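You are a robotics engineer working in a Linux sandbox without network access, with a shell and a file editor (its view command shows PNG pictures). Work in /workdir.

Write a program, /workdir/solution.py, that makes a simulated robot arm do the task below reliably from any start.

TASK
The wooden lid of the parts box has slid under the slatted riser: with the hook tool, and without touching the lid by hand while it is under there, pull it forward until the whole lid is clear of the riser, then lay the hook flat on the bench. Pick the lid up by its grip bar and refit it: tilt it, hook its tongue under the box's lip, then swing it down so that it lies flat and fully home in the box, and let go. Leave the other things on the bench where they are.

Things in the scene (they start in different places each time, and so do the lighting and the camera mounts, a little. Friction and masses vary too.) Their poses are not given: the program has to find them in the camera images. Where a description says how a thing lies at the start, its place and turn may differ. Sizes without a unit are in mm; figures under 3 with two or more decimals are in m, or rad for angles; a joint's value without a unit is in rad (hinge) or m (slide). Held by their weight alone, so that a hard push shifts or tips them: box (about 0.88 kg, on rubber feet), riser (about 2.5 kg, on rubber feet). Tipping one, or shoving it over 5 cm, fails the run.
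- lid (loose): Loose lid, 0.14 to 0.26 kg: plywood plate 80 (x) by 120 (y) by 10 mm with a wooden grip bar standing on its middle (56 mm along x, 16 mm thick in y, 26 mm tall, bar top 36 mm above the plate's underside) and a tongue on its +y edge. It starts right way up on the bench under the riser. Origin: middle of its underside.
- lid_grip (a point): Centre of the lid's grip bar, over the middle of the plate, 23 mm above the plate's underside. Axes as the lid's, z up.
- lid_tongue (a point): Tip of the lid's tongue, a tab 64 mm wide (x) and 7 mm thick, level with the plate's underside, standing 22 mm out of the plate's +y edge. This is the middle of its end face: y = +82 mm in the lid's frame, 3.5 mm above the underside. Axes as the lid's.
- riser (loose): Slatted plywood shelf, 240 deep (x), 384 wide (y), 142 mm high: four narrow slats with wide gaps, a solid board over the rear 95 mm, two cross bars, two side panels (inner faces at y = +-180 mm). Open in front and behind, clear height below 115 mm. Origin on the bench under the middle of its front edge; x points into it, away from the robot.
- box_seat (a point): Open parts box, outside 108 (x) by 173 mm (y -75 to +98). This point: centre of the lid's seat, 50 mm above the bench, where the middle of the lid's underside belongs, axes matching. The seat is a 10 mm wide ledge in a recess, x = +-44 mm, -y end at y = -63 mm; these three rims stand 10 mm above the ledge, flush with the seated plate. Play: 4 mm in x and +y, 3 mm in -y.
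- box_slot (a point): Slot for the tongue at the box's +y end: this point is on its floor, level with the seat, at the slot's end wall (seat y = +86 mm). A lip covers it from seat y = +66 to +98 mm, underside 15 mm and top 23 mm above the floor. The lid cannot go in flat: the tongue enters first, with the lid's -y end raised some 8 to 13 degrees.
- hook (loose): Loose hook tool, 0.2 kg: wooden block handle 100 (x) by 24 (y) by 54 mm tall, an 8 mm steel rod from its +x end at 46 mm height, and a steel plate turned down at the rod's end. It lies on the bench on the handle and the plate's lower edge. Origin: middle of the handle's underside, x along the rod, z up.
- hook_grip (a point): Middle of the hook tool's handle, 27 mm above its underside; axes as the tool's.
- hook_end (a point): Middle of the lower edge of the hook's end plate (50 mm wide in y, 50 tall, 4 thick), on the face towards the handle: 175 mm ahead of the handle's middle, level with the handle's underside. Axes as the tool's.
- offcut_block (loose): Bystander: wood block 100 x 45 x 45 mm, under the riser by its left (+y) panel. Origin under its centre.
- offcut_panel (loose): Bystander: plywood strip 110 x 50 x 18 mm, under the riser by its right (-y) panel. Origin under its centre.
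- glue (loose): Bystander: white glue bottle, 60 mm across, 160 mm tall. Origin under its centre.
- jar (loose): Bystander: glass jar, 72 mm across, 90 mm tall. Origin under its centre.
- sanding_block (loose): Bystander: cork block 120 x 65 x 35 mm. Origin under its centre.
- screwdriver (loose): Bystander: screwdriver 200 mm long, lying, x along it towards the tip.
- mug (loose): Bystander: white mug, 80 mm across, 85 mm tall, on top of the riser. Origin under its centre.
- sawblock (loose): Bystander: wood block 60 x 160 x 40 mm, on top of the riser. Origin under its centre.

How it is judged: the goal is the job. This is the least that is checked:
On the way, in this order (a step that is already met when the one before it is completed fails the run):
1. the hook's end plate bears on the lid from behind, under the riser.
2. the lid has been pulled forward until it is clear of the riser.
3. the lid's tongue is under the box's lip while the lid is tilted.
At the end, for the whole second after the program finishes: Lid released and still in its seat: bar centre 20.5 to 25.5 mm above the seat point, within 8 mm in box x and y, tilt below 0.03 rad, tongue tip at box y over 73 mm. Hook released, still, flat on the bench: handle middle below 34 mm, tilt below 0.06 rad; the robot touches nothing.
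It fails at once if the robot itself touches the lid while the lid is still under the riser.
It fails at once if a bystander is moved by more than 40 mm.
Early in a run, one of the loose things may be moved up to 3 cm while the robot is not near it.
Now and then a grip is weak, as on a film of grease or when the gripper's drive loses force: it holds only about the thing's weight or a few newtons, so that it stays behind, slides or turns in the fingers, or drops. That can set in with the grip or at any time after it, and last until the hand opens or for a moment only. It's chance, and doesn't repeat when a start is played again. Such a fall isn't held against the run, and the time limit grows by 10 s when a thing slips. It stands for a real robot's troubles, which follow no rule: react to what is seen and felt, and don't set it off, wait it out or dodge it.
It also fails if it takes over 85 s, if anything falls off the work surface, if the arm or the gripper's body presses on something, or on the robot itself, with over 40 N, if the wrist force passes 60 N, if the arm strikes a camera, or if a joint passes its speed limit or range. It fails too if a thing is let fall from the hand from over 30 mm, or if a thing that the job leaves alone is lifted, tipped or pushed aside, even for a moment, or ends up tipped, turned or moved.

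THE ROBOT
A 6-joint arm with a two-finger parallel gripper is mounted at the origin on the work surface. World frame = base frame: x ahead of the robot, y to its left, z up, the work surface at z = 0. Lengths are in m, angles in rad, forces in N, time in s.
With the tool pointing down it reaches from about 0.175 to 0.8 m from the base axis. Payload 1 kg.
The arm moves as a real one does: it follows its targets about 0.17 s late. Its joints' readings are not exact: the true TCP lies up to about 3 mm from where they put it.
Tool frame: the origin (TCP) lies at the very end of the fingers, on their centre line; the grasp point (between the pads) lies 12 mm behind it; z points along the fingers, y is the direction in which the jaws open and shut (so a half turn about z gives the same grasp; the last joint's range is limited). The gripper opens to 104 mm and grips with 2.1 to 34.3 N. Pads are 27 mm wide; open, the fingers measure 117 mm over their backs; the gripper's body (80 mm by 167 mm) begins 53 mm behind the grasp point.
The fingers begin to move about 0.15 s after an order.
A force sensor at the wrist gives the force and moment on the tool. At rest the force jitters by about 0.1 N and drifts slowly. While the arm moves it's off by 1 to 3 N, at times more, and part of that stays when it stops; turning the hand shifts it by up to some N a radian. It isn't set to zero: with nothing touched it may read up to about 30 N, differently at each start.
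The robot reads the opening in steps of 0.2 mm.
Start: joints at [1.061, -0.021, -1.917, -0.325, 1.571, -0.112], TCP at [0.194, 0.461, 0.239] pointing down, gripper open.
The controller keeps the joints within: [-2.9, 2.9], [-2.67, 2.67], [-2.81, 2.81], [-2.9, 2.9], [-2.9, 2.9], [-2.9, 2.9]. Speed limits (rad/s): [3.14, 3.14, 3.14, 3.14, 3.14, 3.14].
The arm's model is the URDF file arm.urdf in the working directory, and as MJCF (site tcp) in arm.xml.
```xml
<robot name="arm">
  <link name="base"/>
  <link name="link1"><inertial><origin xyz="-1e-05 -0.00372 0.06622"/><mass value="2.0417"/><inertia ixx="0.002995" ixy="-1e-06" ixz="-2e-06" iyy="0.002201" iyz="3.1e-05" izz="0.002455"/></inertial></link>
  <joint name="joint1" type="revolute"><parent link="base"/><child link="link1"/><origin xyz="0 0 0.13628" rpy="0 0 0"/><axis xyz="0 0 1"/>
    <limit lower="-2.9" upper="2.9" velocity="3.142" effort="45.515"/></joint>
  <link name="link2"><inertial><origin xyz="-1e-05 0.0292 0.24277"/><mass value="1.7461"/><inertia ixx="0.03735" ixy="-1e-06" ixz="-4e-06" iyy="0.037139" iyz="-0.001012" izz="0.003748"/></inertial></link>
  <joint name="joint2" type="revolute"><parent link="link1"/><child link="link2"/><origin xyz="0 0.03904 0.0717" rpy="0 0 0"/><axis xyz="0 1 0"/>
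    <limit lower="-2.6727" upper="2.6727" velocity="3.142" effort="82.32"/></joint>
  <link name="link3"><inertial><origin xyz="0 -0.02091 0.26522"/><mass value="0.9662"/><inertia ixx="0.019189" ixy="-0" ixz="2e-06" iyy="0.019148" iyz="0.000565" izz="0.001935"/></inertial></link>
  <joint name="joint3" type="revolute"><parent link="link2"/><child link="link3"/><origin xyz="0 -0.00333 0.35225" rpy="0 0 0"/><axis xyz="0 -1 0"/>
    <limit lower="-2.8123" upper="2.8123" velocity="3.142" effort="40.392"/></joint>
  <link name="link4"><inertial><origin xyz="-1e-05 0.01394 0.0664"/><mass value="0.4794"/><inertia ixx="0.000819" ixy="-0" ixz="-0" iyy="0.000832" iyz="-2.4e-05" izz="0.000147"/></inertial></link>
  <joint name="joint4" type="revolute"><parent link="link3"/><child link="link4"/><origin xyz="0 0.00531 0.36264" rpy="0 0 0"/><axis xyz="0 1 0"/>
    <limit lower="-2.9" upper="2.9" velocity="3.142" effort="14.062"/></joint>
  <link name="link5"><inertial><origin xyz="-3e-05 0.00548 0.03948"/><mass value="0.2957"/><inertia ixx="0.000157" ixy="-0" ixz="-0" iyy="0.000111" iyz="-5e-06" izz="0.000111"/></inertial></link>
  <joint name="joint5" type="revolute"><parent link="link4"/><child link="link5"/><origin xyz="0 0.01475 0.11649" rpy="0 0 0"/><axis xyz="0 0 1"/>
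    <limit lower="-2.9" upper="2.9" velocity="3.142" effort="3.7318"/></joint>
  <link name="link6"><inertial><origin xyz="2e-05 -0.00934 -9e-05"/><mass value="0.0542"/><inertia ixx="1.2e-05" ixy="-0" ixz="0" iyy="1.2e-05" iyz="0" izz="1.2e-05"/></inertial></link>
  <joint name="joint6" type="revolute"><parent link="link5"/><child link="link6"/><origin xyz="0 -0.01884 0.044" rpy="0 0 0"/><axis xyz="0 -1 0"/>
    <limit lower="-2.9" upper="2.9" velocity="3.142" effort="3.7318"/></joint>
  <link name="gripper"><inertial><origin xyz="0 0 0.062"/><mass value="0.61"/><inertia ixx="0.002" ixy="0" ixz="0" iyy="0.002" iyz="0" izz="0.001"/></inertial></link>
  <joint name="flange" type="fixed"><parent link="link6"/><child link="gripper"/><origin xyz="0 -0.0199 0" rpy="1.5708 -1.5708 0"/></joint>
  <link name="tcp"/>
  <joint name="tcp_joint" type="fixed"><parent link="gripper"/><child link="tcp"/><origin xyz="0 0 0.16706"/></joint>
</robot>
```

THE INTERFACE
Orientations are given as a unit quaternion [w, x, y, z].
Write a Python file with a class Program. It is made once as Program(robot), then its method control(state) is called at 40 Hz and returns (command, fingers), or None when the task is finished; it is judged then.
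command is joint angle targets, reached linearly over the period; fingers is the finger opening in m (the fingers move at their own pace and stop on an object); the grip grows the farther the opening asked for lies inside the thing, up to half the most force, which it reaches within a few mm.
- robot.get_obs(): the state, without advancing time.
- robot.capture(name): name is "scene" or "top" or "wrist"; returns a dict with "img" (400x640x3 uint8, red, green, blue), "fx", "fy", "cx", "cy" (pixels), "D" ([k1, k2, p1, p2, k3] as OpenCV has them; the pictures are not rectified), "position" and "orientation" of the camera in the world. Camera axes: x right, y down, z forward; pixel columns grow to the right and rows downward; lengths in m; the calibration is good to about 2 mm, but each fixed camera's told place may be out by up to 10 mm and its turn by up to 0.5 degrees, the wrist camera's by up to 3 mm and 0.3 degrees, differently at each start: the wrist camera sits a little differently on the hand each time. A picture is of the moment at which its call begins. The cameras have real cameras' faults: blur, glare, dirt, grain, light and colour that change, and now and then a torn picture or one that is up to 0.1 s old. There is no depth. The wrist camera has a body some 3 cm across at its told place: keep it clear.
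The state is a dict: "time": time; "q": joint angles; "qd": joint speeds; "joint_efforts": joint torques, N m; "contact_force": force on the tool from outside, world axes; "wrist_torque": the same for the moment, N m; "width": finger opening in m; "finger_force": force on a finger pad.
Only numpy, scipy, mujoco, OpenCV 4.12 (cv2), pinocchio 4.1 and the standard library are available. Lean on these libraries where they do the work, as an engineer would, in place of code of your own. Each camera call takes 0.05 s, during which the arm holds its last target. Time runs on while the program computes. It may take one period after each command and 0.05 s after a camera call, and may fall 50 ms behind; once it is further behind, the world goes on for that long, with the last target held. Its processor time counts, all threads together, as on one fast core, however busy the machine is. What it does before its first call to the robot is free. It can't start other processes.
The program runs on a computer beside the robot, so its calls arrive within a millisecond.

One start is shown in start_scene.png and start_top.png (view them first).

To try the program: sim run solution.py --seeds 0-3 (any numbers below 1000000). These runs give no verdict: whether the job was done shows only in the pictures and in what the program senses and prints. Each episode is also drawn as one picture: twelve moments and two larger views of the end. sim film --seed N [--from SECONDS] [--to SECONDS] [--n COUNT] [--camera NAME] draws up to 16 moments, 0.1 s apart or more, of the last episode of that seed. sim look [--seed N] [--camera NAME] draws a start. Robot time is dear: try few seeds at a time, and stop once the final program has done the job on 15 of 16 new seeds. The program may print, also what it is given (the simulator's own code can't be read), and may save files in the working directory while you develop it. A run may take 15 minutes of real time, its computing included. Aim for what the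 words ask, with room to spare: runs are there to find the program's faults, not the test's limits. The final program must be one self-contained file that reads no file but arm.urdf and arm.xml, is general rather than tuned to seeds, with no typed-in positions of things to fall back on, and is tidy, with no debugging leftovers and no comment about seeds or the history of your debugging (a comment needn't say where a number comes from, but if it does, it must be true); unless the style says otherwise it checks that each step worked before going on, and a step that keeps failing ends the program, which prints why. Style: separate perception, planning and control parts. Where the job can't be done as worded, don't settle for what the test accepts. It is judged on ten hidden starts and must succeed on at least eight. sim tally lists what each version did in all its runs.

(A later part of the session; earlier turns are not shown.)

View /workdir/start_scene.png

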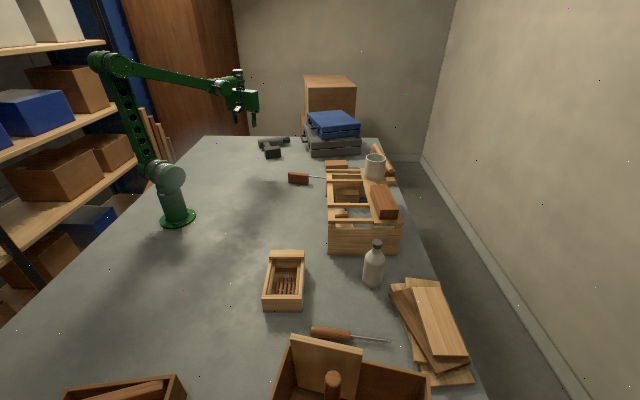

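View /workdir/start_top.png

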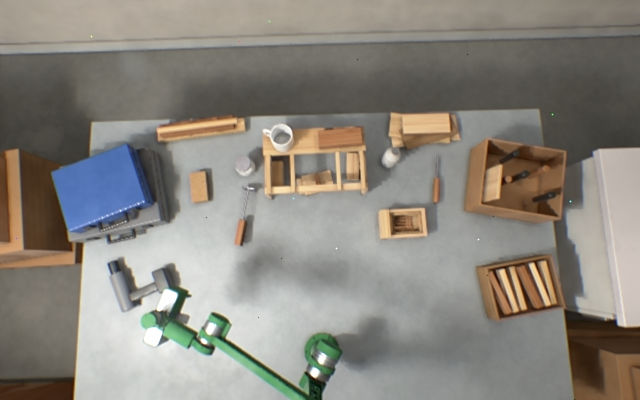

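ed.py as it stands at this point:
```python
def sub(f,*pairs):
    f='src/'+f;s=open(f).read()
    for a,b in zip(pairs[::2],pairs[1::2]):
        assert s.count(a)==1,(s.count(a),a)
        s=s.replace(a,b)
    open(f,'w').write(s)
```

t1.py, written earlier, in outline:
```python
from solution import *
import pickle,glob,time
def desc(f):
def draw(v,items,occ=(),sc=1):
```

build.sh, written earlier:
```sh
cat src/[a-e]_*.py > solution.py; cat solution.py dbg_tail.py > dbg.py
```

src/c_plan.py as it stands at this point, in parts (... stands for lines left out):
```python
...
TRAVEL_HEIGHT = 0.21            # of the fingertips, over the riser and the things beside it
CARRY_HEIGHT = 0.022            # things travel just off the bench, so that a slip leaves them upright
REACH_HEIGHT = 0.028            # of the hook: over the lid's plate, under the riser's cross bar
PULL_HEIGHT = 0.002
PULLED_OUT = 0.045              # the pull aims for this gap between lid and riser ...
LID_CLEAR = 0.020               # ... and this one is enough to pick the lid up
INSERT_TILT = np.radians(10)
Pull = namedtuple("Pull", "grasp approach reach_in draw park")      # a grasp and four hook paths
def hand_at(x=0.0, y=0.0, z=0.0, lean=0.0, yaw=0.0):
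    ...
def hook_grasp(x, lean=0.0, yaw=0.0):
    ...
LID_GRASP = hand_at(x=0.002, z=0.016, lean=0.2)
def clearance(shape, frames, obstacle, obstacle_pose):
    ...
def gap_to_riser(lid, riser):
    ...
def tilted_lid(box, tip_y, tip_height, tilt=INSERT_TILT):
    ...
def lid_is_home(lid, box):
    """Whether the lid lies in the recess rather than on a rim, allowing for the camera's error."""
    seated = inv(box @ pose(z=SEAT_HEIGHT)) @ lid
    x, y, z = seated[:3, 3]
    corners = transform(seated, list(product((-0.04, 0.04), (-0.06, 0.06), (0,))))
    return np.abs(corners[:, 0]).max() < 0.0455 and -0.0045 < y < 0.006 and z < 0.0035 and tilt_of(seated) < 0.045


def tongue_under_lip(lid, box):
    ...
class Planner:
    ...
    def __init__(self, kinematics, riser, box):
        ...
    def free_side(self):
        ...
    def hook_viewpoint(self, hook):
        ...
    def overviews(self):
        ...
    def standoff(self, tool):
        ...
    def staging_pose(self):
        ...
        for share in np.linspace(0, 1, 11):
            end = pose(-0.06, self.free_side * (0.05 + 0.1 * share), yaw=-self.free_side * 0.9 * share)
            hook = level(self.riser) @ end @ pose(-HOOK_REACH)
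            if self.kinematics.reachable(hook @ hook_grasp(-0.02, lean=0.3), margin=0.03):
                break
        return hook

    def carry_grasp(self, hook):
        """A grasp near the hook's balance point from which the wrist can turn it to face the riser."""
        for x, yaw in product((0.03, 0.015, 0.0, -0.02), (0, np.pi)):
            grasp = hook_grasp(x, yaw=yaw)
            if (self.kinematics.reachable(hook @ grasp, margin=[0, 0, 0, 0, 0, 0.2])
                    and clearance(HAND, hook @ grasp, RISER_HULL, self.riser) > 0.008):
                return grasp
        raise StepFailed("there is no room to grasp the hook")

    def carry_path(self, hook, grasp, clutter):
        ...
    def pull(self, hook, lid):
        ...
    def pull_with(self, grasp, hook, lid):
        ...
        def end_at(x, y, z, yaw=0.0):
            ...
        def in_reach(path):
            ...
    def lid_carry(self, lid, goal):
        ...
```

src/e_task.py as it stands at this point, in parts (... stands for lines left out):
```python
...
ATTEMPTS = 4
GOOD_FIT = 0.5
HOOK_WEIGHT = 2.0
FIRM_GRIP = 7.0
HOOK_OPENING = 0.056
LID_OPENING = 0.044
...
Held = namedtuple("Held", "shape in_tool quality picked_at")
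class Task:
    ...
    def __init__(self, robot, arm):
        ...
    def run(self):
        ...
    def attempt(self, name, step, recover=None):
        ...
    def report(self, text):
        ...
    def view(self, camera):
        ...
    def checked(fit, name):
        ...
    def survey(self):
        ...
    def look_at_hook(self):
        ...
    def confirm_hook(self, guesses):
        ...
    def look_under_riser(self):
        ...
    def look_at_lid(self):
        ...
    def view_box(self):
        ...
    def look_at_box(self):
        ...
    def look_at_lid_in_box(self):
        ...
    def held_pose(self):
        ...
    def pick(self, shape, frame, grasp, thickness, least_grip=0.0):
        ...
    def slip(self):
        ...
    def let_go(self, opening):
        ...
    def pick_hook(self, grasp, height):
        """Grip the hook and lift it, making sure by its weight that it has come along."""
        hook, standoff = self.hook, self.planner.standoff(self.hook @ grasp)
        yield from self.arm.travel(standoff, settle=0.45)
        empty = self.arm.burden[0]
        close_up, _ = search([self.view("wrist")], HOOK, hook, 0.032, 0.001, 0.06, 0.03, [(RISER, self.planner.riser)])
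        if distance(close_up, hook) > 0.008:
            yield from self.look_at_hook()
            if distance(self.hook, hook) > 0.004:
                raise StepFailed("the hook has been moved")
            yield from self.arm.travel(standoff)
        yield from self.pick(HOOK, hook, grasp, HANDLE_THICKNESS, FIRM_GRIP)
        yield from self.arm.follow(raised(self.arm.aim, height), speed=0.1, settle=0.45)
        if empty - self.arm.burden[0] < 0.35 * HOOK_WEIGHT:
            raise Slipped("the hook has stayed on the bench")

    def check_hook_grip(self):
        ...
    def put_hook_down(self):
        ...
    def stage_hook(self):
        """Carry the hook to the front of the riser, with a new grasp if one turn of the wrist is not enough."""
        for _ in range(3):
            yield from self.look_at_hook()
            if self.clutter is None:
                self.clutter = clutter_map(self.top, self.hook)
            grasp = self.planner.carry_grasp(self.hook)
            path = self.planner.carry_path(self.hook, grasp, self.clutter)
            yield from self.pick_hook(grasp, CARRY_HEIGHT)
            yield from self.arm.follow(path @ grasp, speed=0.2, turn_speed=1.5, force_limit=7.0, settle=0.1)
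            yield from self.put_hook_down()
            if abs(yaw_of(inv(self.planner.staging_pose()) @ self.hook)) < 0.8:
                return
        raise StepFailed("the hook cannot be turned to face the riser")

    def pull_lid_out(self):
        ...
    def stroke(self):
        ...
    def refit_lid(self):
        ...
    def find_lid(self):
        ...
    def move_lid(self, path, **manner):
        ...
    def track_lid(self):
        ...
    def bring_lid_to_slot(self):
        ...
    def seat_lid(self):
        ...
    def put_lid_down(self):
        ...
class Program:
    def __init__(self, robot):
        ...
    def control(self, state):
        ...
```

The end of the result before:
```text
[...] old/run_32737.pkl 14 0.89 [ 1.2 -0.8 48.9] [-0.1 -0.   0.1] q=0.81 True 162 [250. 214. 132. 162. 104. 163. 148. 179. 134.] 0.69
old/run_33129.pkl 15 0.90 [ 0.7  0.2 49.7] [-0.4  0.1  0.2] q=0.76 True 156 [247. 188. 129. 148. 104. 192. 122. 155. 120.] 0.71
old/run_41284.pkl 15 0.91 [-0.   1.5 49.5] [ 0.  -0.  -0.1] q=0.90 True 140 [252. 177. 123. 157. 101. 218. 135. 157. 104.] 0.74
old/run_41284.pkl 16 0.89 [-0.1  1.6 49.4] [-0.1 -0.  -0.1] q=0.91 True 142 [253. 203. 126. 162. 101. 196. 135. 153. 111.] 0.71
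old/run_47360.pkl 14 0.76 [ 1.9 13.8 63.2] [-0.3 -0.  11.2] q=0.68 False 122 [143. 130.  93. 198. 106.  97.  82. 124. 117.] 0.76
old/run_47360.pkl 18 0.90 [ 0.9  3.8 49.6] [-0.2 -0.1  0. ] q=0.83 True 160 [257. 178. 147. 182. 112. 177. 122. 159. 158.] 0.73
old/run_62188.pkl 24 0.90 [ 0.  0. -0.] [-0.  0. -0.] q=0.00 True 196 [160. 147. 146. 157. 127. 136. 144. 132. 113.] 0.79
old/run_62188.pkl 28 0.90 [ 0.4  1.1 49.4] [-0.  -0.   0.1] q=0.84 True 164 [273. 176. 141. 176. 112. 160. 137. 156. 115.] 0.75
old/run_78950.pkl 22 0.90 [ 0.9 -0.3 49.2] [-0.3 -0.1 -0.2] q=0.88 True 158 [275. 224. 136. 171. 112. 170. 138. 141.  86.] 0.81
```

```bash
cd /workdir; python - <<'E'
from ed import sub
sub('c_plan.py','''    x, y, z = seated[:3, 3]
''','''    _, y, z = seated[:3, 3]
''','''    return np.abs(corners[:, 0]).max() < 0.0455 and -0.0045 < y < 0.006 and z < 0.0035 and tilt_of(seated) < 0.045
''','''    inside = np.abs(corners[:, 0]).max() < 0.0455 and -0.0045 < y < 0.006
    return inside and abs(z) < 0.003 and tilt_of(seated) < 0.03
''','''    def carry_grasp(self''','''    def is_staged(self, hook):
        """Whether the hook lies in front of the riser's opening or in it, roughly facing in."""
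        end = inv(self.riser) @ hook @ pose(HOOK_REACH)
        return (end[0, 3] > -0.13 and -0.12 < self.free_side * end[1, 3] < 0.22
                and -0.6 < -self.free_side * yaw_of(end) < 1.4)

    def carry_grasp(self''')
sub('e_task.py','if abs(yaw_of(inv(self.planner.staging_pose()) @ self.hook)) < 0.8:','if self.planner.is_staged(self.hook):',
'''        yield from self.look_at_hook()
        plan =''','''        yield from self.look_at_hook()
        if not self.planner.is_staged(self.hook):
            yield from self.stage_hook()
            yield from self.look_at_hook()
        plan =''')
E
sh build.sh; time (for s in 100 101 102 103; do sim run dbg.py --seeds $s > r$s.txt & done; wait); cat r10[0-3].txt; for f in d/run_*; do echo $f; python v.py $f | cut -c1-130; done
```

```text
seed 100: ran (46.44 s, 4.34 s of it while the program computed)
  peaks (forces smoothed over 0.04 s; joint_speed as a share of its limit): {'wrist_N': 11.68, 'joint_speed': 0.59}
  printed:
    [  0.0 s] finding the things
    [  0.0 s] bringing the hook to the riser
    [ 11.8 s] pulling the lid out
    [ 19.4 s] pulling the lid out failed: the tool met a force of 7.3 N
    [ 20.0 s] pulling the lid out
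    [ 27.9 s] pulling the lid out failed: the tool met a force of 7.3 N
    [ 28.4 s] pulling the lid out
    [ 36.2 s] pulling the lid out failed: the tool met a force of 7.4 N
    [ 36.7 s] pulling the lid out
    [ 44.6 s] pulling the lid out failed: the tool met a force of 7.5 N
    [ 45.1 s] giving up: pulling the lid out failed 4 times, last because the tool met a force of 7.5 N
    d/run_76772.pkl
seed 100 drawn, picture: /workdir/pics/film_14_100.png
1 run
seed 101: ran (51.73 s, 2.73 s of it while the program computed)
  peaks (forces smoothed over 0.04 s; joint_speed as a share of its limit): {'wrist_N': 3.13, 'joint_speed': 0.58}
  printed:
    [  0.0 s] finding the things
    [  0.0 s] bringing the hook to the riser
    [ 12.8 s] pulling the lid out
    [ 34.5 s] measuring the box
    [ 36.7 s] refitting the lid
    [ 49.8 s] done: the lid is home and the hook lies on the bench
    d/run_32524.pkl
seed 101 drawn, picture: /workdir/pics/film_16_101.png
1 run
seed 102: ran (55.03 s, 2.91 s of it while the program computed)
  peaks (forces smoothed over 0.04 s; joint_speed as a share of its limit): {'wrist_N': 3.21, 'joint_speed': 0.58}
  printed:
    [  0.0 s] finding the things
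    [  0.0 s] bringing the hook to the riser
    [  5.6 s] bringing the hook to the riser failed: the hook has been moved
    [  5.6 s] bringing the hook to the riser
    [ 14.8 s] pulling the lid out
    [ 36.8 s] measuring the box
    [ 39.2 s] refitting the lid
    [ 53.3 s] done: the lid is home and the hook lies on the bench
    d/run_16033.pkl
seed 102 drawn, picture: /workdir/pics/film_13_102.png
1 run
seed 103: ran (61.57 s, 3.09 s of it while the program computed)
  peaks (forces smoothed over 0.04 s; joint_speed as a share of its limit): {'wrist_N': 2.92, 'joint_speed': 0.58}
  printed:
    [  0.0 s] finding the things
    [  0.0 s] bringing the hook to the riser
    [ 21.5 s] pulling the lid out
    [ 43.4 s] measuring the box
    [ 45.9 s] refitting the lid
    [ 59.8 s] done: the lid is home and the hook lies on the bench
    d/run_97871.pkl
seed 103 drawn, picture: /workdir/pics/film_15_103.png
1 run
d/run_16033.pkl
0 0.0 RISER [590.6  14.8   0. ] [-0.6 -0.  -0. ] q=0.85  d: [ 4.6 -1.2  0. ] [-0.6 -0.  -0. ] w103.7
0 0.0 BOX [ 469.9 -316.5    0. ] [-10.4  -0.   -0. ] q=0.83  d: [ 3.9 -0.5  0. ] [-1.3 -0.  -0. ] w103.7
3 2.5 HOOK [475.  326.6  -1.3] [ 9.6  0.  -0. ] q=0.48  d: [ 0.7 -1.6 -1.3] [-1.1  0.  -0. ] w56.0
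3 2.5 HOOK_END [475.2 326.4  -1.3] [ 9.8  0.  -0. ] q=0.64  d: [ 0.2 -0.2 -0. ] [ 0.2 -0.  -0. ] w56.0
5 5.6 HOOK [454.  322.   -1.4] [ 9.7  0.  -0. ] q=0.52  d: [-0.3 -1.5 -1.4] [-0.8  0.  -0. ] w56.0
5 5.6 HOOK_END [454.1 321.8  -1.4] [ 9.9  0.  -0. ] q=0.67  d: [ 0.1 -0.3 -0. ] [ 0.2 -0.   0. ] w56.0
6 6.7 HOOK [454.1 321.4  -1.2] [ 9.6  0.  -0. ] q=0.52  d: [ 0.8 -1.8 -1.2] [-0.9  0.  -0. ] w56.0
6 6.7 HOOK_END [454.3 321.2  -1.2] [ 9.9  0.  -0. ] q=0.67  d: [ 0.2 -0.3 -0. ] [ 0.2 -0.   0. ] w56.0
8 9.8 HOOK [455.3 320.1  -0.2] [ 9.4 -0.   0.1] q=0.29  d: [ 0.9 -1.6 -0.3] [-0.4  0.  -0. ] w24.0
9 16.6 RISER [584.    6.4  -3.2] [-1.1  0.   0. ] q=0.71  d: [ 0.4 -0.3 -3.2] [0.3 0.  0. ] w100.1
9 16.6 LID [641.2   0.8  -2.9] [ 0.5 -0.   0. ] q=0.87  d: [ 0.2  0.4 -2.9] [-0.1 -0.   0. ] w100.1
10 18.7 HOOK [354.3 122.2  -1.6] [-10.5   0.   -0. ] q=0.57  d: [ 0.8 -1.2 -1.6] [ 0.3  0.  -0. ] w56.0
10 18.7 HOOK_END [354.4 122.   -1.6] [-10.3   0.   -0. ] q=0.67  d: [ 0.1 -0.2 -0. ] [ 0.1 -0.   0. ] w56.0
12 22.2 HOOK [353.1 120.5   0.3] [-10.5  -0.   -0. ] q=0.47  d: [-0.7 -2.   0.2] [-0.1 -0.  -0. ] w24.0
13 24.7 HOOK [406.1  58.8  28.4] [-1.2  0.1  0. ] q=0.48  d: [-0.1  0.2  0.1] [-0.   0.1 -0. ] w24.0
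14 30.3 HOOK [362.8   8.7   1.9] [-1.1  0.8 -0. ] q=0.50  d: [-0.9 -0.5 -0.6] [ 0.1  0.9 -0. ] w24.0
15 35.3 HOOK [379.2 160.7  -1.4] [-1.2  0.  -0. ] q=0.56  d: [ 0.1 -1.3 -1.4] [ 0.  0. -0.] w56.0
15 35.3 HOOK_END [379.3 160.5  -1.4] [-1.1  0.  -0. ] q=0.67  d: [ 0.1 -0.2 -0. ] [ 0.1 -0.   0. ] w56.0
16 36.8 LID [499.5   2.8  -2.8] [-0.7 -0.   0. ] q=0.98  d: [ 0.4 -0.5 -2.8] [ 0.6 -0.   0. ] w44.1
17 39.2 BOX [ 461.5 -324.6   -2.8] [-11.6  -0.   -0. ] q=0.88  d: [-0.4 -0.2 -2.8] [-0.3 -0.  -0. ] w44.1
18 42.5 LID [498.6   2.5  -3.4] [-0.7 -0.   0.1] q=0.86  d: [-0.9  0.7 -0.6] [ 0.1 -0.   0. ] w15.8
19 43.5 LID [498.7   4.3  18.6] [-0.4  0.4  0. ] q=0.77  d: [0.1 0.1 0.3] [0.  0.4 0. ] w15.8
20 46.2 LID [ 456.9 -347.9   87.9] [-11.7   0.9  -9.9] q=0.74  d: [ 0.4 -0.2  0.4] [0.  0.9 0.1] w15.8
21 53.3 BOX [ 461.6 -324.7   -2.6] [-11.5  -0.   -0. ] q=0.92  d: [ 0.1 -0.1  0.2] [ 0. -0. -0.] w44.1
21 53.3 LID_ON_WOOD [ 462.6 -324.6   46.1] [-11.6   0.    0.1] q=0.95  d: [-0.   0.  -1.3] [-0.1  0.   0.1] w44.1
d/run_32524.pkl
0 0.0 RISER [607.7  11.9  -0. ] [ 0.3 -0.   0. ] q=0.85  d: [ 1.7 -0.1 -0. ] [ 0.3 -0.   0. ] w103.7
0 0.0 BOX [522.2 257.6  -0. ] [-1.2 -0.   0. ] q=0.82  d: [ 0.   0.9 -0. ] [-0.1 -0.   0. ] w103.7
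3 4.0 HOOK [ 537.9 -403.2    0.3] [55.4 -0.  -0. ] q=0.74  d: [-0.8  0.8  0.3] [-0.3 -0.  -0. ] w56.0
3 4.0 HOOK_END [ 537.7 -403.2    0.3] [55.3 -0.  -0. ] q=0.91  d: [-0.1  0.2 -0. ] [-0.1 -0.  -0. ] w56.0
5 7.2 HOOK [ 536.7 -403.6   -1.1] [54.8  0.  -0. ] q=0.34  d: [-1.1  0.7 -1.2] [-0.5 -0.  -0. ] w24.0
6 14.4 RISER [608.2  13.3  -0.5] [-0. -0.  0.] q=0.80  d: [ 0.6  0.3 -0.5] [-0.3 -0.   0. ] w100.1
6 14.4 LID [661.3  29.7  -0.9] [-3.5 -0.   0. ] q=0.91  d: [ 0.   0.5 -0.9] [-0. -0.  0.] w100.1
7 16.6 HOOK [373.7 -58.8   0.2] [ 5.6 -0.  -0. ] q=0.68  d: [ 0.6 -0.   0.2] [-0.2 -0.  -0. ] w56.0
7 16.6 HOOK_END [373.9 -58.6   0.2] [ 5.5 -0.  -0. ] q=0.87  d: [ 0.3  0.2 -0. ] [-0.1  0.  -0. ] w56.0
9 20.1 HOOK [371.6 -58.2   2.2] [ 5.3 -0.   0. ] q=0.66  d: [-1.9  1.   2.1] [-0.1 -0.  -0. ] w24.0
10 22.5 HOOK [425.1 -14.   28.3] [-0.2 -0.3 -0. ] q=0.68  d: [ 0.5  0.2 -1.8] [-0.1 -0.3 -0. ] w24.0
11 28.1 HOOK [386.8  36.1   6.2] [-0.1 -0.6 -0. ] q=0.62  d: [0.2 0.3 2.1] [ 0.1 -0.6 -0. ] w24.0
12 33.0 HOOK [ 400.5 -114.8    0.1] [ 0.2 -0.  -0. ] q=0.73  d: [ 0.2 -0.6  0.1] [ 0.3 -0.  -0. ] w56.0
12 33.0 HOOK_END [ 400.8 -114.6    0.1] [ 0. -0. -0.] q=0.85  d: [ 0.3  0.2 -0. ] [-0.1  0.  -0. ] w56.0
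13 34.5 LID [523.1  28.6  -0.9] [-0.1  0.   0. ] q=0.97  d: [-0.3  0.1 -0.9] [-0.  0.  0.] w44.1
14 36.7 BOX [522.9 259.9   0.1] [-1.3 -0.   0. ] q=0.84  d: [-0.3  0.3  0.1] [-0. -0.  0.] w44.1
15 39.7 LID [522.8  28.9  -0.4] [-0.  0.  0.] q=0.86  d: [-0.1  0.3  0.5] [ 0.2 -0.   0. ] w15.8
16 40.7 LID [523.1  29.2  21.6] [-0.  -0.5 -0. ] q=0.83  d: [0.1 0.  0.1] [-0.1 -0.5 -0. ] w15.8
17 42.8 LID [522.4 236.4  90.5] [-1.4 -0.7 -9.9] q=0.80  d: [ 0.3  0.  -0. ] [-0.2 -0.6 -0. ] w15.8
18 49.8 BOX [522.9 259.7   0.4] [-1.3 -0.   0. ] q=0.91  d: [ 0.  -0.1  0.2] [ 0. -0.  0.] w44.1
18 49.8 LID_ON_WOOD [523.  261.7  49.7] [-1.2  0.   0. ] q=0.87  d: [ 0.1 -0.  -0.7] [0. 0. 0.] w44.1
d/run_76772.pkl
0 0.0 RISER [594.6 -68.1  -0. ] [-1.5 -0.  -0. ] q=0.84  d: [-0.  -2.9 -0. ] [ 0.7 -0.  -0. ] w103.7
0 0.0 BOX [ 361.5 -314.     0. ] [-2.3 -0.  -0. ] q=0.74  d: [1.4 1.6 0. ] [ 1.7 -0.  -0. ] w103.7
3 2.7 HOOK [519.3 491.4   0.1] [-52.2  -0.   -0. ] q=0.77  d: [ 0.7 -0.1  0.1] [ 0.1 -0.  -0. ] w56.0
3 2.7 HOOK_END [519.7 491.4   0.1] [-52.3  -0.   -0. ] q=0.88  d: [0.2 0.3 0. ] [-0.1 -0.  -0. ] w56.0
5 5.9 HOOK [520.4 492.9   1.3] [-52.2  -0.    0. ] q=0.40  d: [-0.5  1.8  1.1] [-0.2 -0.  -0. ] w24.0
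6 13.5 RISER [600.8 -53.5  -1.2] [-2.3 -0.   0. ] q=0.81  d: [ 0.2 -0.4 -1.2] [ 0.1 -0.   0. ] w100.1
6 13.5 LID [660.8 -54.2  -0.9] [8.1 0.  0. ] q=0.86  d: [ 0.1  0.3 -0.9] [0. 0. 0.] w100.1
7 15.7 HOOK [360.   57.5  -0.8] [-13.  -0.  -0.] q=0.72  d: [ 0.6  0.2 -0.8] [-0.5 -0.  -0. ] w56.0
7 15.7 HOOK_END [360.   57.1  -0.8] [-12.9  -0.   -0. ] q=0.70  d: [ 0.1 -0.5  0. ] [ 0.1 -0.   0. ] w56.0
9 21.9 RISER [600.8 -53.6  -1. ] [-2.3 -0.   0. ] q=0.79  d: [-0.1 -0.1 -1. ] [-0. -0.  0.] w100.1
9 21.9 LID [660.8 -54.   -0.9] [8.1 0.  0. ] q=0.89  d: [-0.  -0.4 -0.9] [0.1 0.  0. ] w100.1
10 24.1 HOOK [360.3  57.7  -0.8] [-13.  -0.  -0.] q=0.74  d: [ 0.3  0.2 -0.8] [-0. -0. -0.] w56.0
10 24.1 HOOK_END [360.2  57.3  -0.8] [-12.9  -0.   -0. ] q=0.78  d: [ 0.  -0.4  0. ] [ 0.1 -0.   0. ] w56.0
12 30.3 RISER [600.8 -53.6  -1. ] [-2.3 -0.   0. ] q=0.79  d: [ 0.  0. -1.] [ 0. -0.  0.] w100.1
12 30.3 LID [660.8 -54.   -0.6] [8.1 0.  0. ] q=0.88  d: [ 0.  -0.4 -0.6] [0.1 0.  0. ] w100.1
13 32.5 HOOK [360.1  57.7  -0.6] [-13.  -0.  -0.] q=0.76  d: [-0.1  0.  -0.6] [ 0. -0. -0.] w56.0
13 32.5 HOOK_END [360.1  57.3  -0.6] [-12.9  -0.   -0. ] q=0.78  d: [ 0.1 -0.4  0. ] [ 0.1 -0.   0. ] w56.0
15 38.6 RISER [600.8 -53.6  -1.1] [-2.3 -0.   0. ] q=0.78  d: [-0.   0.  -1.1] [-0. -0.  0.] w100.1
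15 38.6 LID [660.8 -54.   -0.9] [8.1 0.  0. ] q=0.87  d: [-0.  -0.5 -0.9] [0.1 0.  0. ] w100.1
16 40.9 HOOK [360.3  57.8  -0.7] [-13.  -0.  -0.] q=0.75  d: [ 0.1  0.  -0.7] [-0. -0. -0.] w56.0
16 40.9 HOOK_END [360.2  57.3  -0.7] [-12.9  -0.   -0. ] q=0.71  d: [ 0.  -0.5  0. ] [ 0.1 -0.   0. ] w56.0
d/run_97871.pkl
0 0.0 RISER [634.8  73.9  -0. ] [ 1.2 -0.   0. ] q=0.87  d: [-3.1  2.  -0. ] [-1.1 -0.   0. ] w103.7
0 0.0 BOX [357.  304.1   0. ] [-12.   0.  -0.] q=0.79  d: [2.9 0.1 0. ] [ 1.1  0.  -0. ] w103.7
3 2.2 HOOK [231.  591.6   0. ] [4. 0. 0.] q=0.13  d: [0.3 2.6 0. ] [-2.8  0.   0. ] w56.0
3 2.2 HOOK_END [231.  591.6   0. ] [4. 0. 0.] q=0.02  d: [ 0.1  0.  -0. ] [ 0.  0. -0.] w56.0
4 4.4 HOOK [-45.4 285.8   0. ] [-130.1    0.    -0. ] q=0.00  d: [1.2 0.5 0. ] [-2.  0. -0.] w56.0
4 4.4 HOOK_END [-45.4 285.8   0. ] [-130.1    0.    -0. ] q=0.00  d: [-0.  0.  0.] [0. 0. 0.] w56.0
5 7.0 HOOK [361.4 533.9  -0. ] [-174.9    0.    -0. ] q=0.01  d: [ 0.3  7.1 -0. ] [-0.9  0.  -0. ] w56.0
5 7.0 HOOK_END [361.4 533.9  -0. ] [-174.9    0.    -0. ] q=0.00  d: [0. 0. 0.] [ 0.  0. -0.] w56.0
8 12.2 HOOK [ 437.7 -486.9   -1.1] [66.9 -0.  -0. ] q=0.78  d: [-0.   0.3 -1.1] [ 0. -0. -0.] w56.0
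8 12.2 HOOK_END [ 437.9 -486.8   -1.1] [67. -0. -0.] q=0.78  d: [ 0.2 -0.1 -0. ] [ 0.1 -0.  -0. ] w56.0
10 15.3 HOOK [ 437.8 -487.7   -1.9] [66.3  0.1 -0. ] q=0.59  d: [-0.5 -0.4 -2. ] [-0.4 -0.   0. ] w24.0
11 23.2 RISER [637.6  53.   -1.6] [0.7 0.  0. ] q=0.77  d: [-0.3  0.1 -1.6] [0.3 0.  0. ] w100.1
11 23.2 LID [696.5  33.9  -1.1] [ 4.8  0.  -0. ] q=0.78  d: [-1.1 -0.6 -1.1] [-0.1  0.  -0. ] w100.1
12 25.3 HOOK [403.3  31.3  -1. ] [-2.9 -0.  -0. ] q=0.82  d: [ 0.4  0.2 -1. ] [-0.2 -0.  -0. ] w56.0
12 25.3 HOOK_END [403.4  31.2  -1. ] [-2.8 -0.  -0. ] q=0.87  d: [ 0.1 -0.1  0. ] [ 0.1 -0.  -0. ] w56.0
14 28.9 HOOK [402.2  31.6   0.7] [-3.4 -0.   0. ] q=0.39  d: [-1.1  0.2  0.7] [-0.3 -0.  -0. ] w24.0
15 31.3 HOOK [461.6 -14.6  24.7] [-0.5 -0.8 -0. ] q=0.35  d: [ 1.1 -0.5 -3.9] [-0.8 -0.8 -0. ] w24.0
16 37.0 HOOK [417.6  36.4   5. ] [ 0.3 -1.3 -0. ] q=0.67  d: [0.8 0.5 2.3] [-0.1 -1.3 -0. ] w24.0
17 41.9 HOOK [ 431.6 -115.2    0. ] [-0.3 -0.  -0. ] q=0.77  d: [0.2 0.8 0. ] [-0.6 -0.  -0. ] w56.0
17 41.9 HOOK_END [ 431.8 -115.7    0. ] [-0.1 -0.  -0. ] q=0.76  d: [ 0.2 -0.5  0. ] [ 0.2 -0.   0. ] w56.0
18 43.4 LID [552.8  33.6  -0.2] [ 0.5  0.  -0. ] q=0.85  d: [-0.9  0.1 -0.2] [ 0.2  0.  -0. ] w44.1
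19 45.9 BOX [372.7 305.9  -0.9] [-13.  -0.   0.] q=0.78  d: [-0.3 -0.2 -0.9] [-0.1 -0.   0. ] w44.1
20 49.2 LID [552.4  33.2  -1.2] [0.6 0.  0.1] q=0.79  d: [-0.2 -0.6 -0.9] [ 0.1 -0.  -0. ] w15.8
21 50.2 LID [552.6  33.3  20.8] [ 0.6 -0.3 -0. ] q=0.84  d: [-0.   0.   0.1] [ 0.  -0.3 -0. ] w15.8
22 52.8 LID [367.3 282.9  89.4] [-12.9  -0.7 -10. ] q=0.83  d: [ 0.5 -0.1 -0. ] [-0.1 -0.7 -0. ] w15.8
23 59.8 BOX [372.7 306.1  -0.8] [-12.9  -0.    0. ] q=0.82  d: [0.  0.2 0.1] [ 0.1 -0.   0. ] w44.1
23 59.8 LID_ON_WOOD [373.5 307.2  49. ] [-13.1   0.1  -0.2] q=0.93  d: [-0.3  0.  -0.2] [-0.1  0.1 -0.2] w44.1

real	2m30.551s
user	0m0.198s
sys	0m0.056s
```

```bash
cd /workdir; python - <<'E'
from t1 import *
K=Kinematics();L=pickle.load(open('d/run_76772.pkl','rb'))
for s,c in L['states']:
    if 18.3<s['time']<19.3:
        q=s['q'];T=K.forward(q);sl=np.array([q[1],q[1]-q[2]]);print(round(s['time'],2),q,T[:3,3],T[:3,2],np.sin(sl)@[K.upper_arm,K.forearm],np.cos(sl)@[K.upper_arm,K.forearm],s['contact_force'].round(1),s['wrist_torque'].round(2),s['finger_force'])
E
python v.py d/run_97871.pkl 0 13 >/dev/null; cp m.png m1.png; f=$(sim film --seed 100 --from 18.5 --to 19.4 --n 4 --camera scene); cp $(echo $f | grep -o '/workdir[^ ]*png') m0.png;  f=$(sim film --seed 100 --from 18.5 --to 19.4 --n 4 --camera wrist); cp $(echo $f | grep -o '/workdir[^ ]*png') m2.png; python -c "
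import cv2,numpy as np
a,b=cv2.imread('m0.png'),cv2.imread('m2.png');cv2.imwrite('m0.png',np.vstack([a,b]))"
```

View /workdir/m0.png

View /workdir/m1.png

```text
18.32 [ 0.077   0.5704 -2.682  -2.3093  1.3894  0.2439] [0.3963 0.0493 0.0745] [ 0.5899 -0.1354 -0.7961] 0.15011316808391564 -0.06392734254066841 [ 21.3 -25.5 -11.7] [-0.17  0.06  0.12] 0.0
18.35 [ 0.077   0.5704 -2.682  -2.3093  1.3894  0.2439] [0.3963 0.0493 0.0745] [ 0.5899 -0.1354 -0.7961] 0.15011389266483563 -0.06393248551959375 [ 21.4 -25.8 -11.8] [-0.18  0.05  0.11] 0.0
18.38 [ 0.077   0.5705 -2.6819 -2.3095  1.3894  0.2439] [0.3963 0.0493 0.0745] [ 0.5899 -0.1354 -0.7961] 0.15011778821613805 -0.06395488172995609 [ 21.3 -25.5 -12. ] [-0.16  0.04  0.13] 0.0
18.4 [ 0.077   0.5709 -2.6819 -2.3098  1.3894  0.2439] [0.3963 0.0493 0.0744] [ 0.59   -0.1355 -0.796 ] 0.1501235399787066 -0.06401304089174915 [ 21.4 -25.6 -11.6] [-0.16  0.05  0.11] 0.0
18.43 [ 0.077   0.5718 -2.6817 -2.3107  1.3893  0.2439] [0.3963 0.0493 0.0743] [ 0.5901 -0.1355 -0.7959] 0.1501303125032462 -0.0641504158976368 [ 21.1 -25.9 -11.8] [-0.17  0.06  0.12] 0.0
18.45 [ 0.0771  0.5735 -2.6813 -2.3122  1.3893  0.2439] [0.3963 0.0493 0.0741] [ 0.5902 -0.1354 -0.7958] 0.1501462561682494 -0.06441997846919113 [ 20.5 -25.6 -11.9] [-0.17  0.05  0.13] 0.0
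18.48 [ 0.0773  0.5763 -2.6808 -2.3147  1.3892  0.2439] [0.3964 0.0494 0.0737] [ 0.5904 -0.1354 -0.7957] 0.15016428649643337 -0.06487138099681797 [ 20.9 -25.5 -12.2] [-0.17  0.05  0.12] 0.0
18.5 [ 0.0776  0.5806 -2.6799 -2.3183  1.3892  0.2439] [0.3964 0.0495 0.0731] [ 0.5906 -0.1352 -0.7956] 0.15019537629475924 -0.06554684110212866 [ 21.  -25.9 -11.9] [-0.18  0.04  0.11] 0.0
18.52 [ 0.0781  0.5864 -2.6788 -2.323   1.3892  0.2439] [0.3964 0.0497 0.0722] [ 0.5907 -0.1349 -0.7955] 0.15022111854978717 -0.066472720066292 [ 20.9 -24.9 -11.9] [-0.16  0.05  0.13] 0.0
18.55 [ 0.0787  0.5938 -2.6773 -2.3289  1.3892  0.2439] [0.3964 0.0499 0.071 ] [ 0.5908 -0.1345 -0.7955] 0.15025535587823602 -0.06764407928195866 [ 21.3 -25.6 -11.5] [-0.16  0.04  0.13] 0.0
18.57 [ 0.0794  0.6025 -2.6756 -2.3358  1.3892  0.2439] [0.3964 0.0502 0.0696] [ 0.5908 -0.1341 -0.7956] 0.15027913664022655 -0.06904179140606152 [ 21.6 -26.  -11.5] [-0.18  0.04  0.12] 0.0
18.6 [ 0.0803  0.6124 -2.6736 -2.3436  1.3893  0.2439] [0.3964 0.0506 0.068 ] [ 0.5908 -0.1336 -0.7956] 0.15030865238229507 -0.07062742780486488 [ 21.  -25.6 -10.8] [-0.16  0.05  0.14] 0.0
18.62 [ 0.0811  0.6232 -2.6714 -2.3521  1.3893  0.2439] [0.3963 0.0509 0.0662] [ 0.5909 -0.1331 -0.7957] 0.15033391889481396 -0.07236963334555079 [ 20.9 -25.  -10.8] [-0.16  0.04  0.13] 0.0
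18.65 [ 0.0813  0.6347 -2.669  -2.361   1.3895  0.244 ] [0.3963 0.051  0.0643] [ 0.5908 -0.1328 -0.7958] 0.15034771549539352 -0.07423280065780007 [ 22.  -25.  -11.4] [-0.12  0.04  0.17] 0.0
18.68 [ 0.081   0.6467 -2.6664 -2.3703  1.3892  0.244 ] [0.3963 0.0509 0.0623] [ 0.5907 -0.1332 -0.7959] 0.15036475110850303 -0.07619220851768944 [ 21.9 -25.8 -11.5] [-0.15  0.04  0.13] 0.0
18.7 [ 0.0809  0.659  -2.6636 -2.3798  1.3887  0.244 ] [0.3964 0.0507 0.0603] [ 0.5905 -0.1338 -0.7959] 0.15039362069693754 -0.07822733059771535 [ 21.5 -25.9 -11.3] [-0.2   0.05  0.1 ] 0.0
18.73 [ 0.0807  0.6717 -2.6608 -2.3895  1.389   0.244 ] [0.3964 0.0507 0.0581] [ 0.5904 -0.1337 -0.7959] 0.15041275805312937 -0.08032060762520014 [ 21.5 -25.3 -10.8] [-0.16  0.05  0.11] 0.0
18.75 [ 0.0806  0.6845 -2.6578 -2.3993  1.3892  0.244 ] [0.3964 0.0507 0.056 ] [ 0.5904 -0.1335 -0.796 ] 0.15042616819264387 -0.08245286592667819 [ 20.9 -25.6 -10.7] [-0.14  0.04  0.14] 0.0
18.77 [ 0.0806  0.6973 -2.6547 -2.409   1.3889  0.244 ] [0.3964 0.0506 0.0538] [ 0.5903 -0.1338 -0.796 ] 0.1504432542224864 -0.08461813707312639 [ 19.9 -25.6 -11.5] [-0.18  0.07  0.11] 0.0
18.8 [ 0.0805  0.7103 -2.6516 -2.4187  1.3889  0.244 ] [0.3964 0.0506 0.0516] [ 0.5903 -0.1338 -0.796 ] 0.1504562927749116 -0.08680687283236095 [ 20.6 -25.7 -12. ] [-0.18  0.07  0.11] 0.0
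18.82 [ 0.0805  0.7232 -2.6483 -2.4284  1.3891  0.244 ] [0.3964 0.0506 0.0494] [ 0.5903 -0.1337 -0.7961] 0.15046410827997583 -0.08901028008921431 [ 21.  -25.4 -10.9] [-0.14  0.06  0.15] 0.0
18.85 [ 0.0805  0.736  -2.645  -2.4379  1.389   0.244 ] [0.3964 0.0506 0.0472] [ 0.5902 -0.1338 -0.7961] 0.15046746573619801 -0.09122753316677723 [ 20.6 -24.7 -11.4] [-0.17  0.06  0.14] 0.0
18.88 [ 0.0805  0.7489 -2.6416 -2.4474  1.389   0.244 ] [0.3965 0.0506 0.045 ] [ 0.5903 -0.1338 -0.796 ] 0.1504839002981752 -0.09345324659298712 [ 21.  -24.7 -11.7] [-0.15  0.05  0.12] 0.0
18.9 [ 0.0804  0.7616 -2.6382 -2.4566  1.389   0.244 ] [0.3965 0.0506 0.0427] [ 0.5902 -0.1338 -0.7961] 0.1504848491859244 -0.0956848755324934 [ 20.9 -25.9 -11.5] [-0.16  0.05  0.14] 0.0
18.93 [ 0.0804  0.7742 -2.6347 -2.4657  1.389   0.244 ] [0.3965 0.0506 0.0405] [ 0.5902 -0.1338 -0.7961] 0.15048473430264656 -0.09791081819319448 [ 20.  -26.  -11.9] [-0.16  0.06  0.12] 0.0
18.95 [ 0.0804  0.7866 -2.6312 -2.4745  1.389   0.244 ] [0.3965 0.0506 0.0383] [ 0.5901 -0.1338 -0.7961] 0.15049059592183264 -0.10011103591726925 [ 20.5 -25.8 -11.9] [-0.16  0.05  0.12] 0.0
18.98 [ 0.0804  0.7984 -2.6276 -2.4828  1.389   0.244 ] [0.3965 0.0506 0.0361] [ 0.5902 -0.1338 -0.7961] 0.15054403158738341 -0.1022589370515167 [ 21.1 -25.  -10.5] [-0.16  0.07  0.12] 0.0
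19.0 [ 0.0804  0.8096 -2.6238 -2.4906  1.389   0.244 ] [0.3967 0.0506 0.0342] [ 0.5905 -0.1338 -0.7959] 0.15071034852267498 -0.10433239334472766 [ 20.6 -25.2 -12. ] [-0.16  0.07  0.13] 0.0
19.02 [ 0.0804  0.8198 -2.6197 -2.4976  1.389   0.244 ] [0.3971 0.0506 0.0324] [ 0.5912 -0.1337 -0.7954] 0.15104509198527158 -0.10629574246756981 [ 20.5 -26.  -10.9] [-0.16  0.07  0.11] 0.0
19.05 [ 0.0804  0.8287 -2.6154 -2.5038  1.389   0.244 ] [0.3978 0.0507 0.031 ] [ 0.5924 -0.1337 -0.7945] 0.15159476936853308 -0.1081197895216129 [ 20.9 -26.  -11.3] [-0.17  0.08  0.11] 0.0
19.07 [ 0.0802  0.8363 -2.612  -2.5088  1.3893  0.244 ] [0.3982 0.0507 0.0297] [ 0.5931 -0.1335 -0.794 ] 0.15193671996604496 -0.10962794092295469 [ 21.4 -25.4 -12.1] [-0.13  0.02  0.16] 0.0
19.1 [ 0.0798  0.8424 -2.6104 -2.5151  1.3891  0.2444] [0.3982 0.0505 0.029 ] [ 0.5945 -0.1337 -0.7929] 0.15180944304809105 -0.11073902380712035 [ 21.5 -25.2  -8.8] [-0.15 -0.09  0.17] 0.0
19.12 [ 0.0799  0.8467 -2.6094 -2.5225  1.3888  0.2446] [0.3983 0.0505 0.0293] [ 0.5977 -0.1337 -0.7905] 0.15168938080685043 -0.11150970202636443 [ 19.  -24.9  -2.7] [-0.16 -0.06  0.12] 0.0
19.15 [ 0.0808  0.85   -2.6085 -2.5281  1.3872  0.2435] [0.3984 0.0505 0.0295] [ 0.6002 -0.1346 -0.7884] 0.15161998190069093 -0.11209687011796993 [ 19.9 -25.   -1.7] [-0.23 -0.14  0.12] 0.0
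19.18 [ 0.0814  0.8525 -2.6079 -2.5324  1.3861  0.2421] [0.3985 0.0506 0.0297] [ 0.6023 -0.1351 -0.7868] 0.15157176054754054 -0.11255291845242876 [ 19.3 -24.4  -1.5] [-0.21 -0.08  0.11] 0.0
19.2 [ 0.0811  0.8542 -2.6075 -2.5355  1.3873  0.2407] [0.3986 0.0507 0.0298] [ 0.6036 -0.134  -0.7859] 0.1515034321421377 -0.11285834885965905 [ 18.7 -24.8   1.1] [-0.22 -0.07  0.1 ] 0.0
19.23 [ 0.0816  0.8547 -2.6073 -2.5363  1.3862  0.2406] [0.3986 0.0506 0.0299] [ 0.6041 -0.1348 -0.7855] 0.15151599103074387 -0.11295089140133793 [ 18.5 -24.6  -0.7] [-0.22 -0.03  0.09] 0.0
19.25 [ 0.0818  0.8547 -2.6071 -2.5363  1.3859  0.2395] [0.3987 0.0507 0.0299] [ 0.6042 -0.1349 -0.7853] 0.15158788499384418 -0.11298071907483126 [ 18.7 -25.   -1.7] [-0.25  0.04  0.11] 0.0
19.27 [ 0.0823  0.8544 -2.607  -2.5357  1.3849  0.2396] [0.3987 0.0507 0.0299] [ 0.604  -0.1357 -0.7853] 0.15163406700268311 -0.11293959671380516 [ 18.7 -25.3  -1.6] [-0.21 -0.    0.09] 0.0
```

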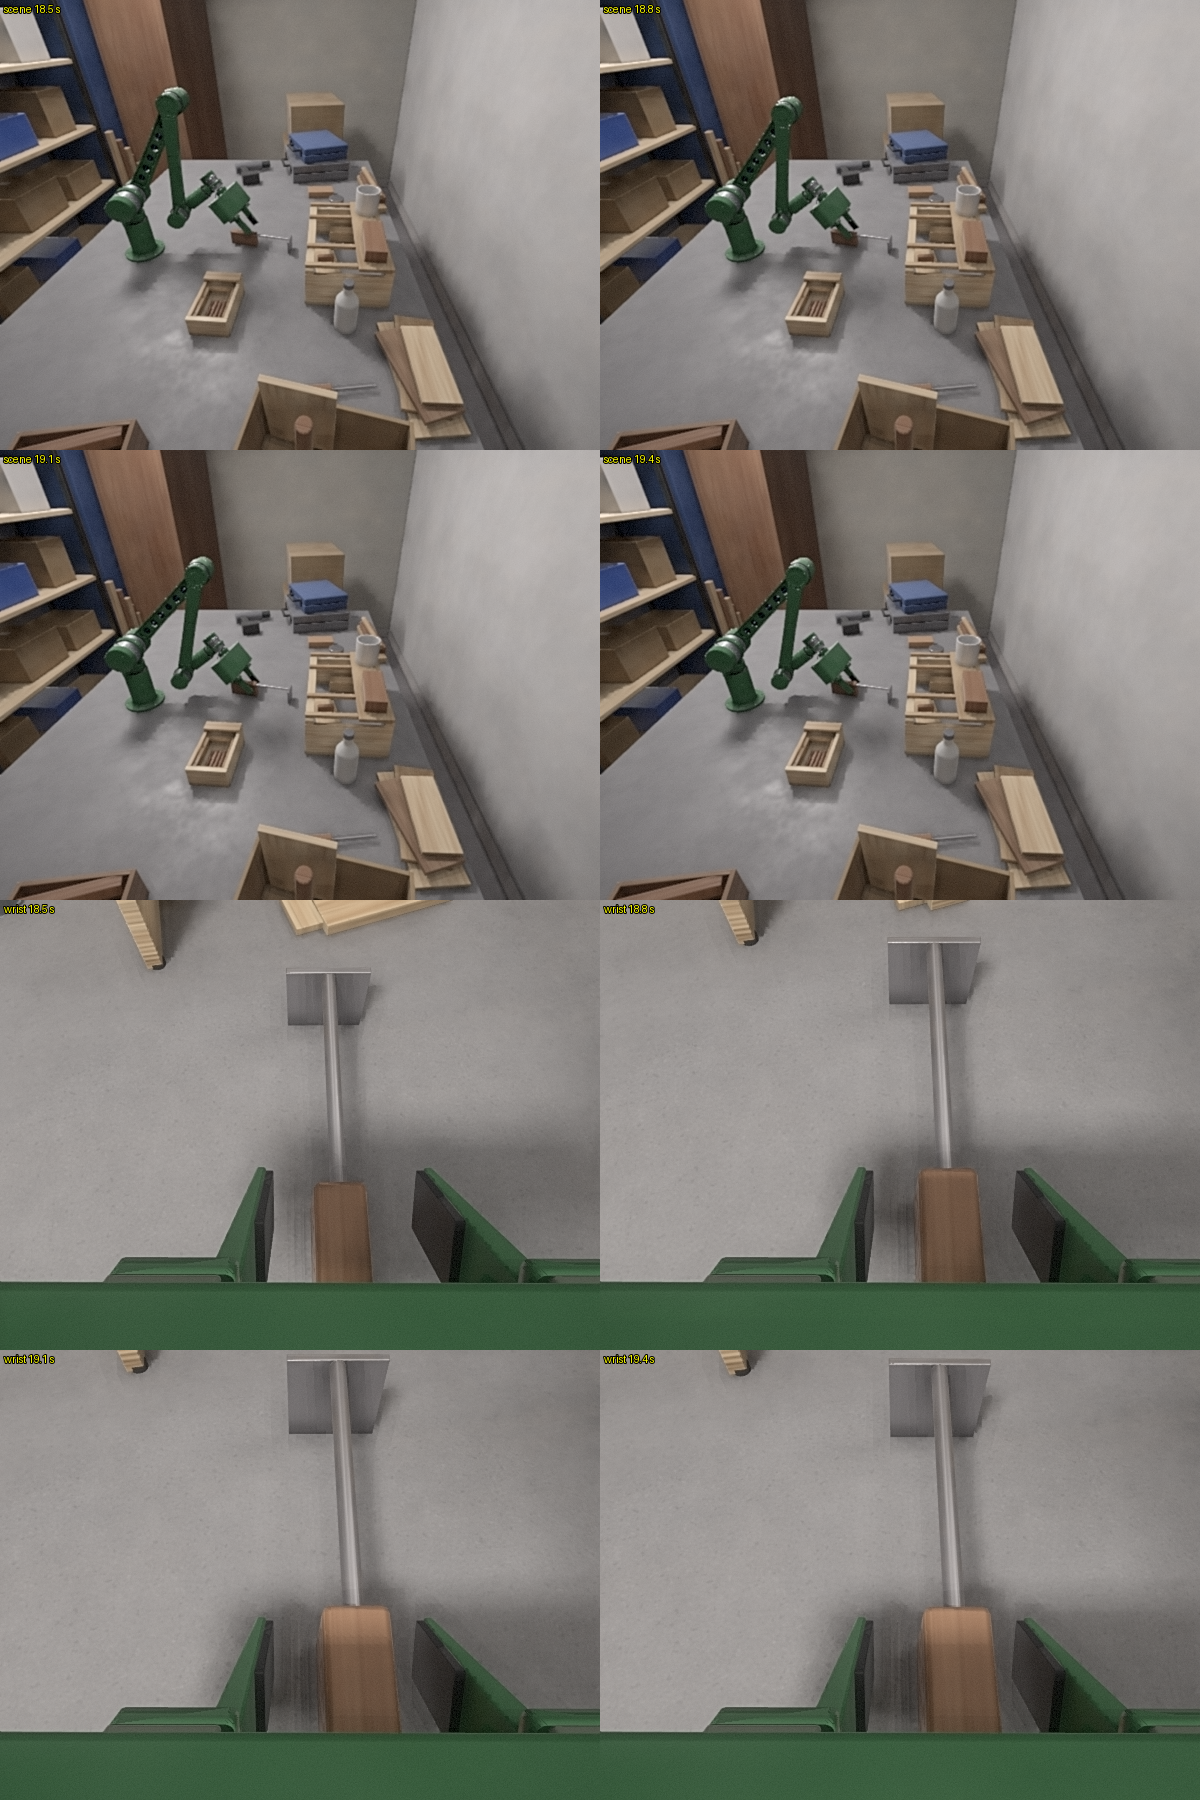

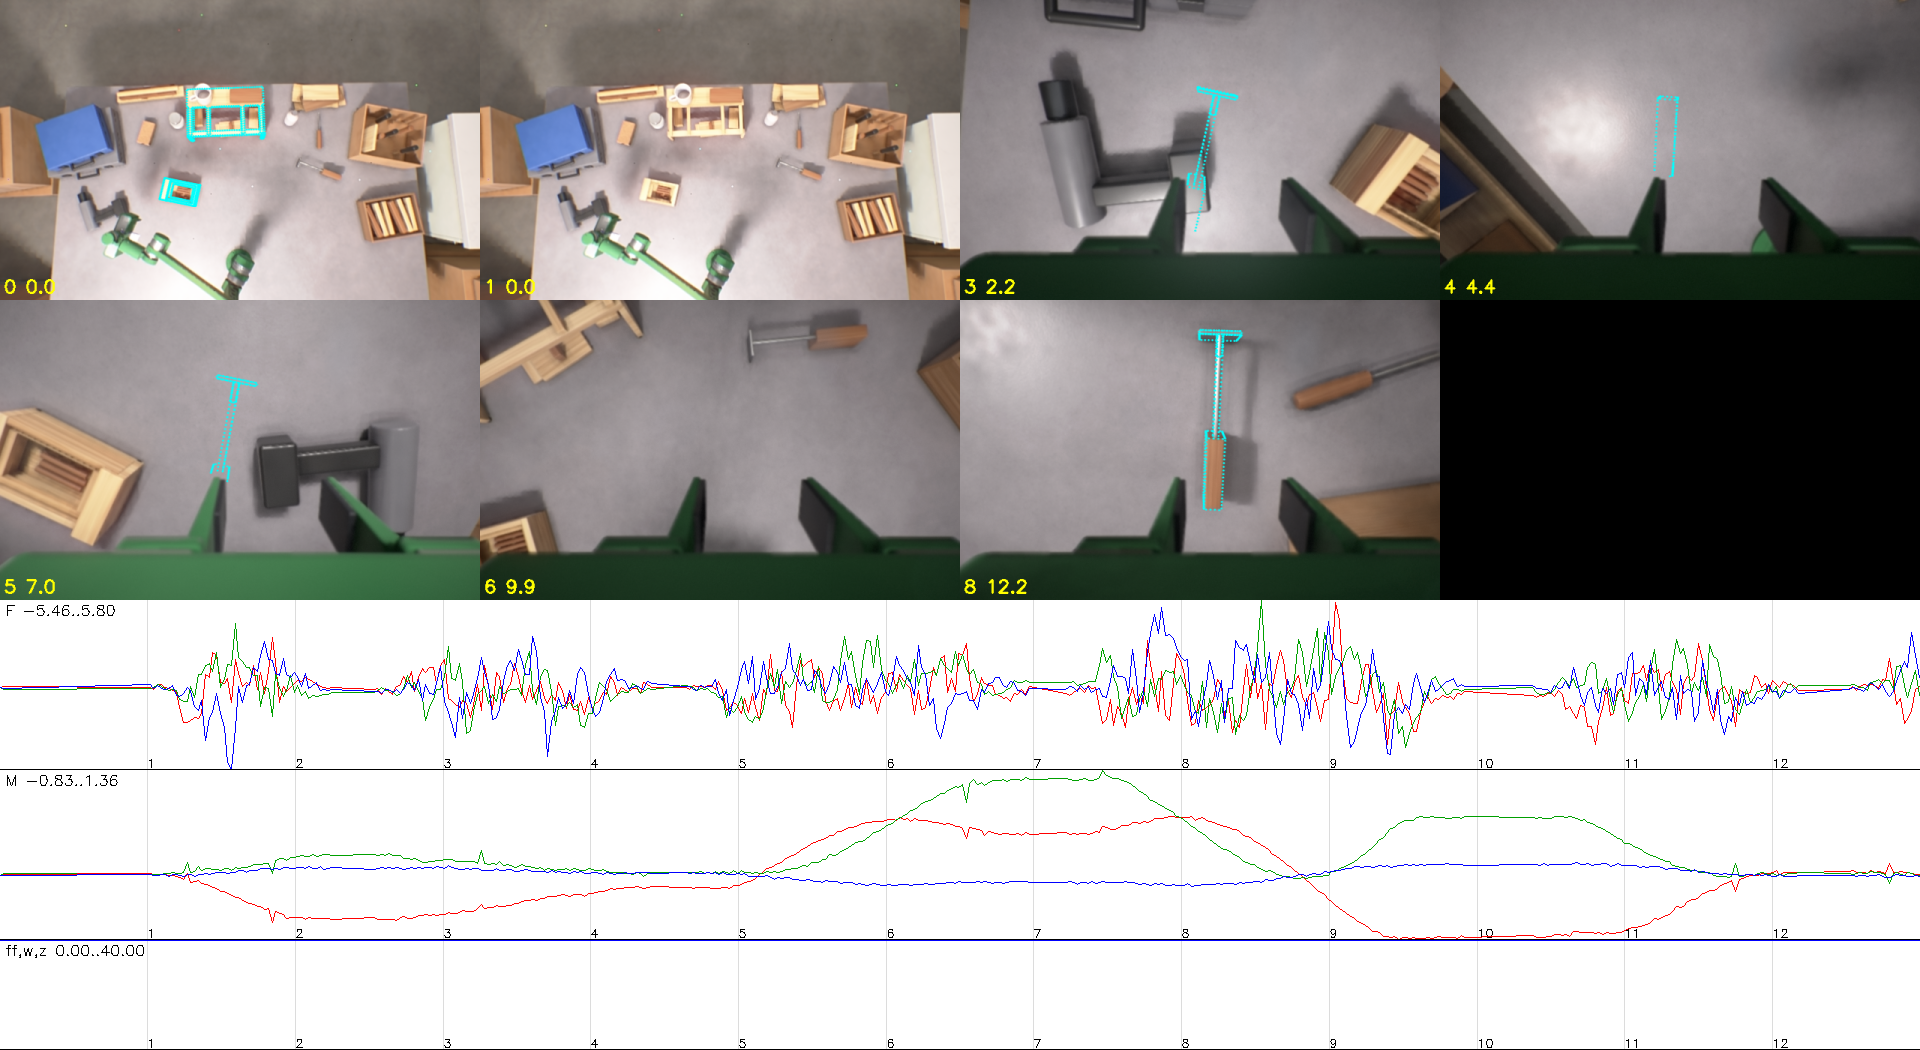

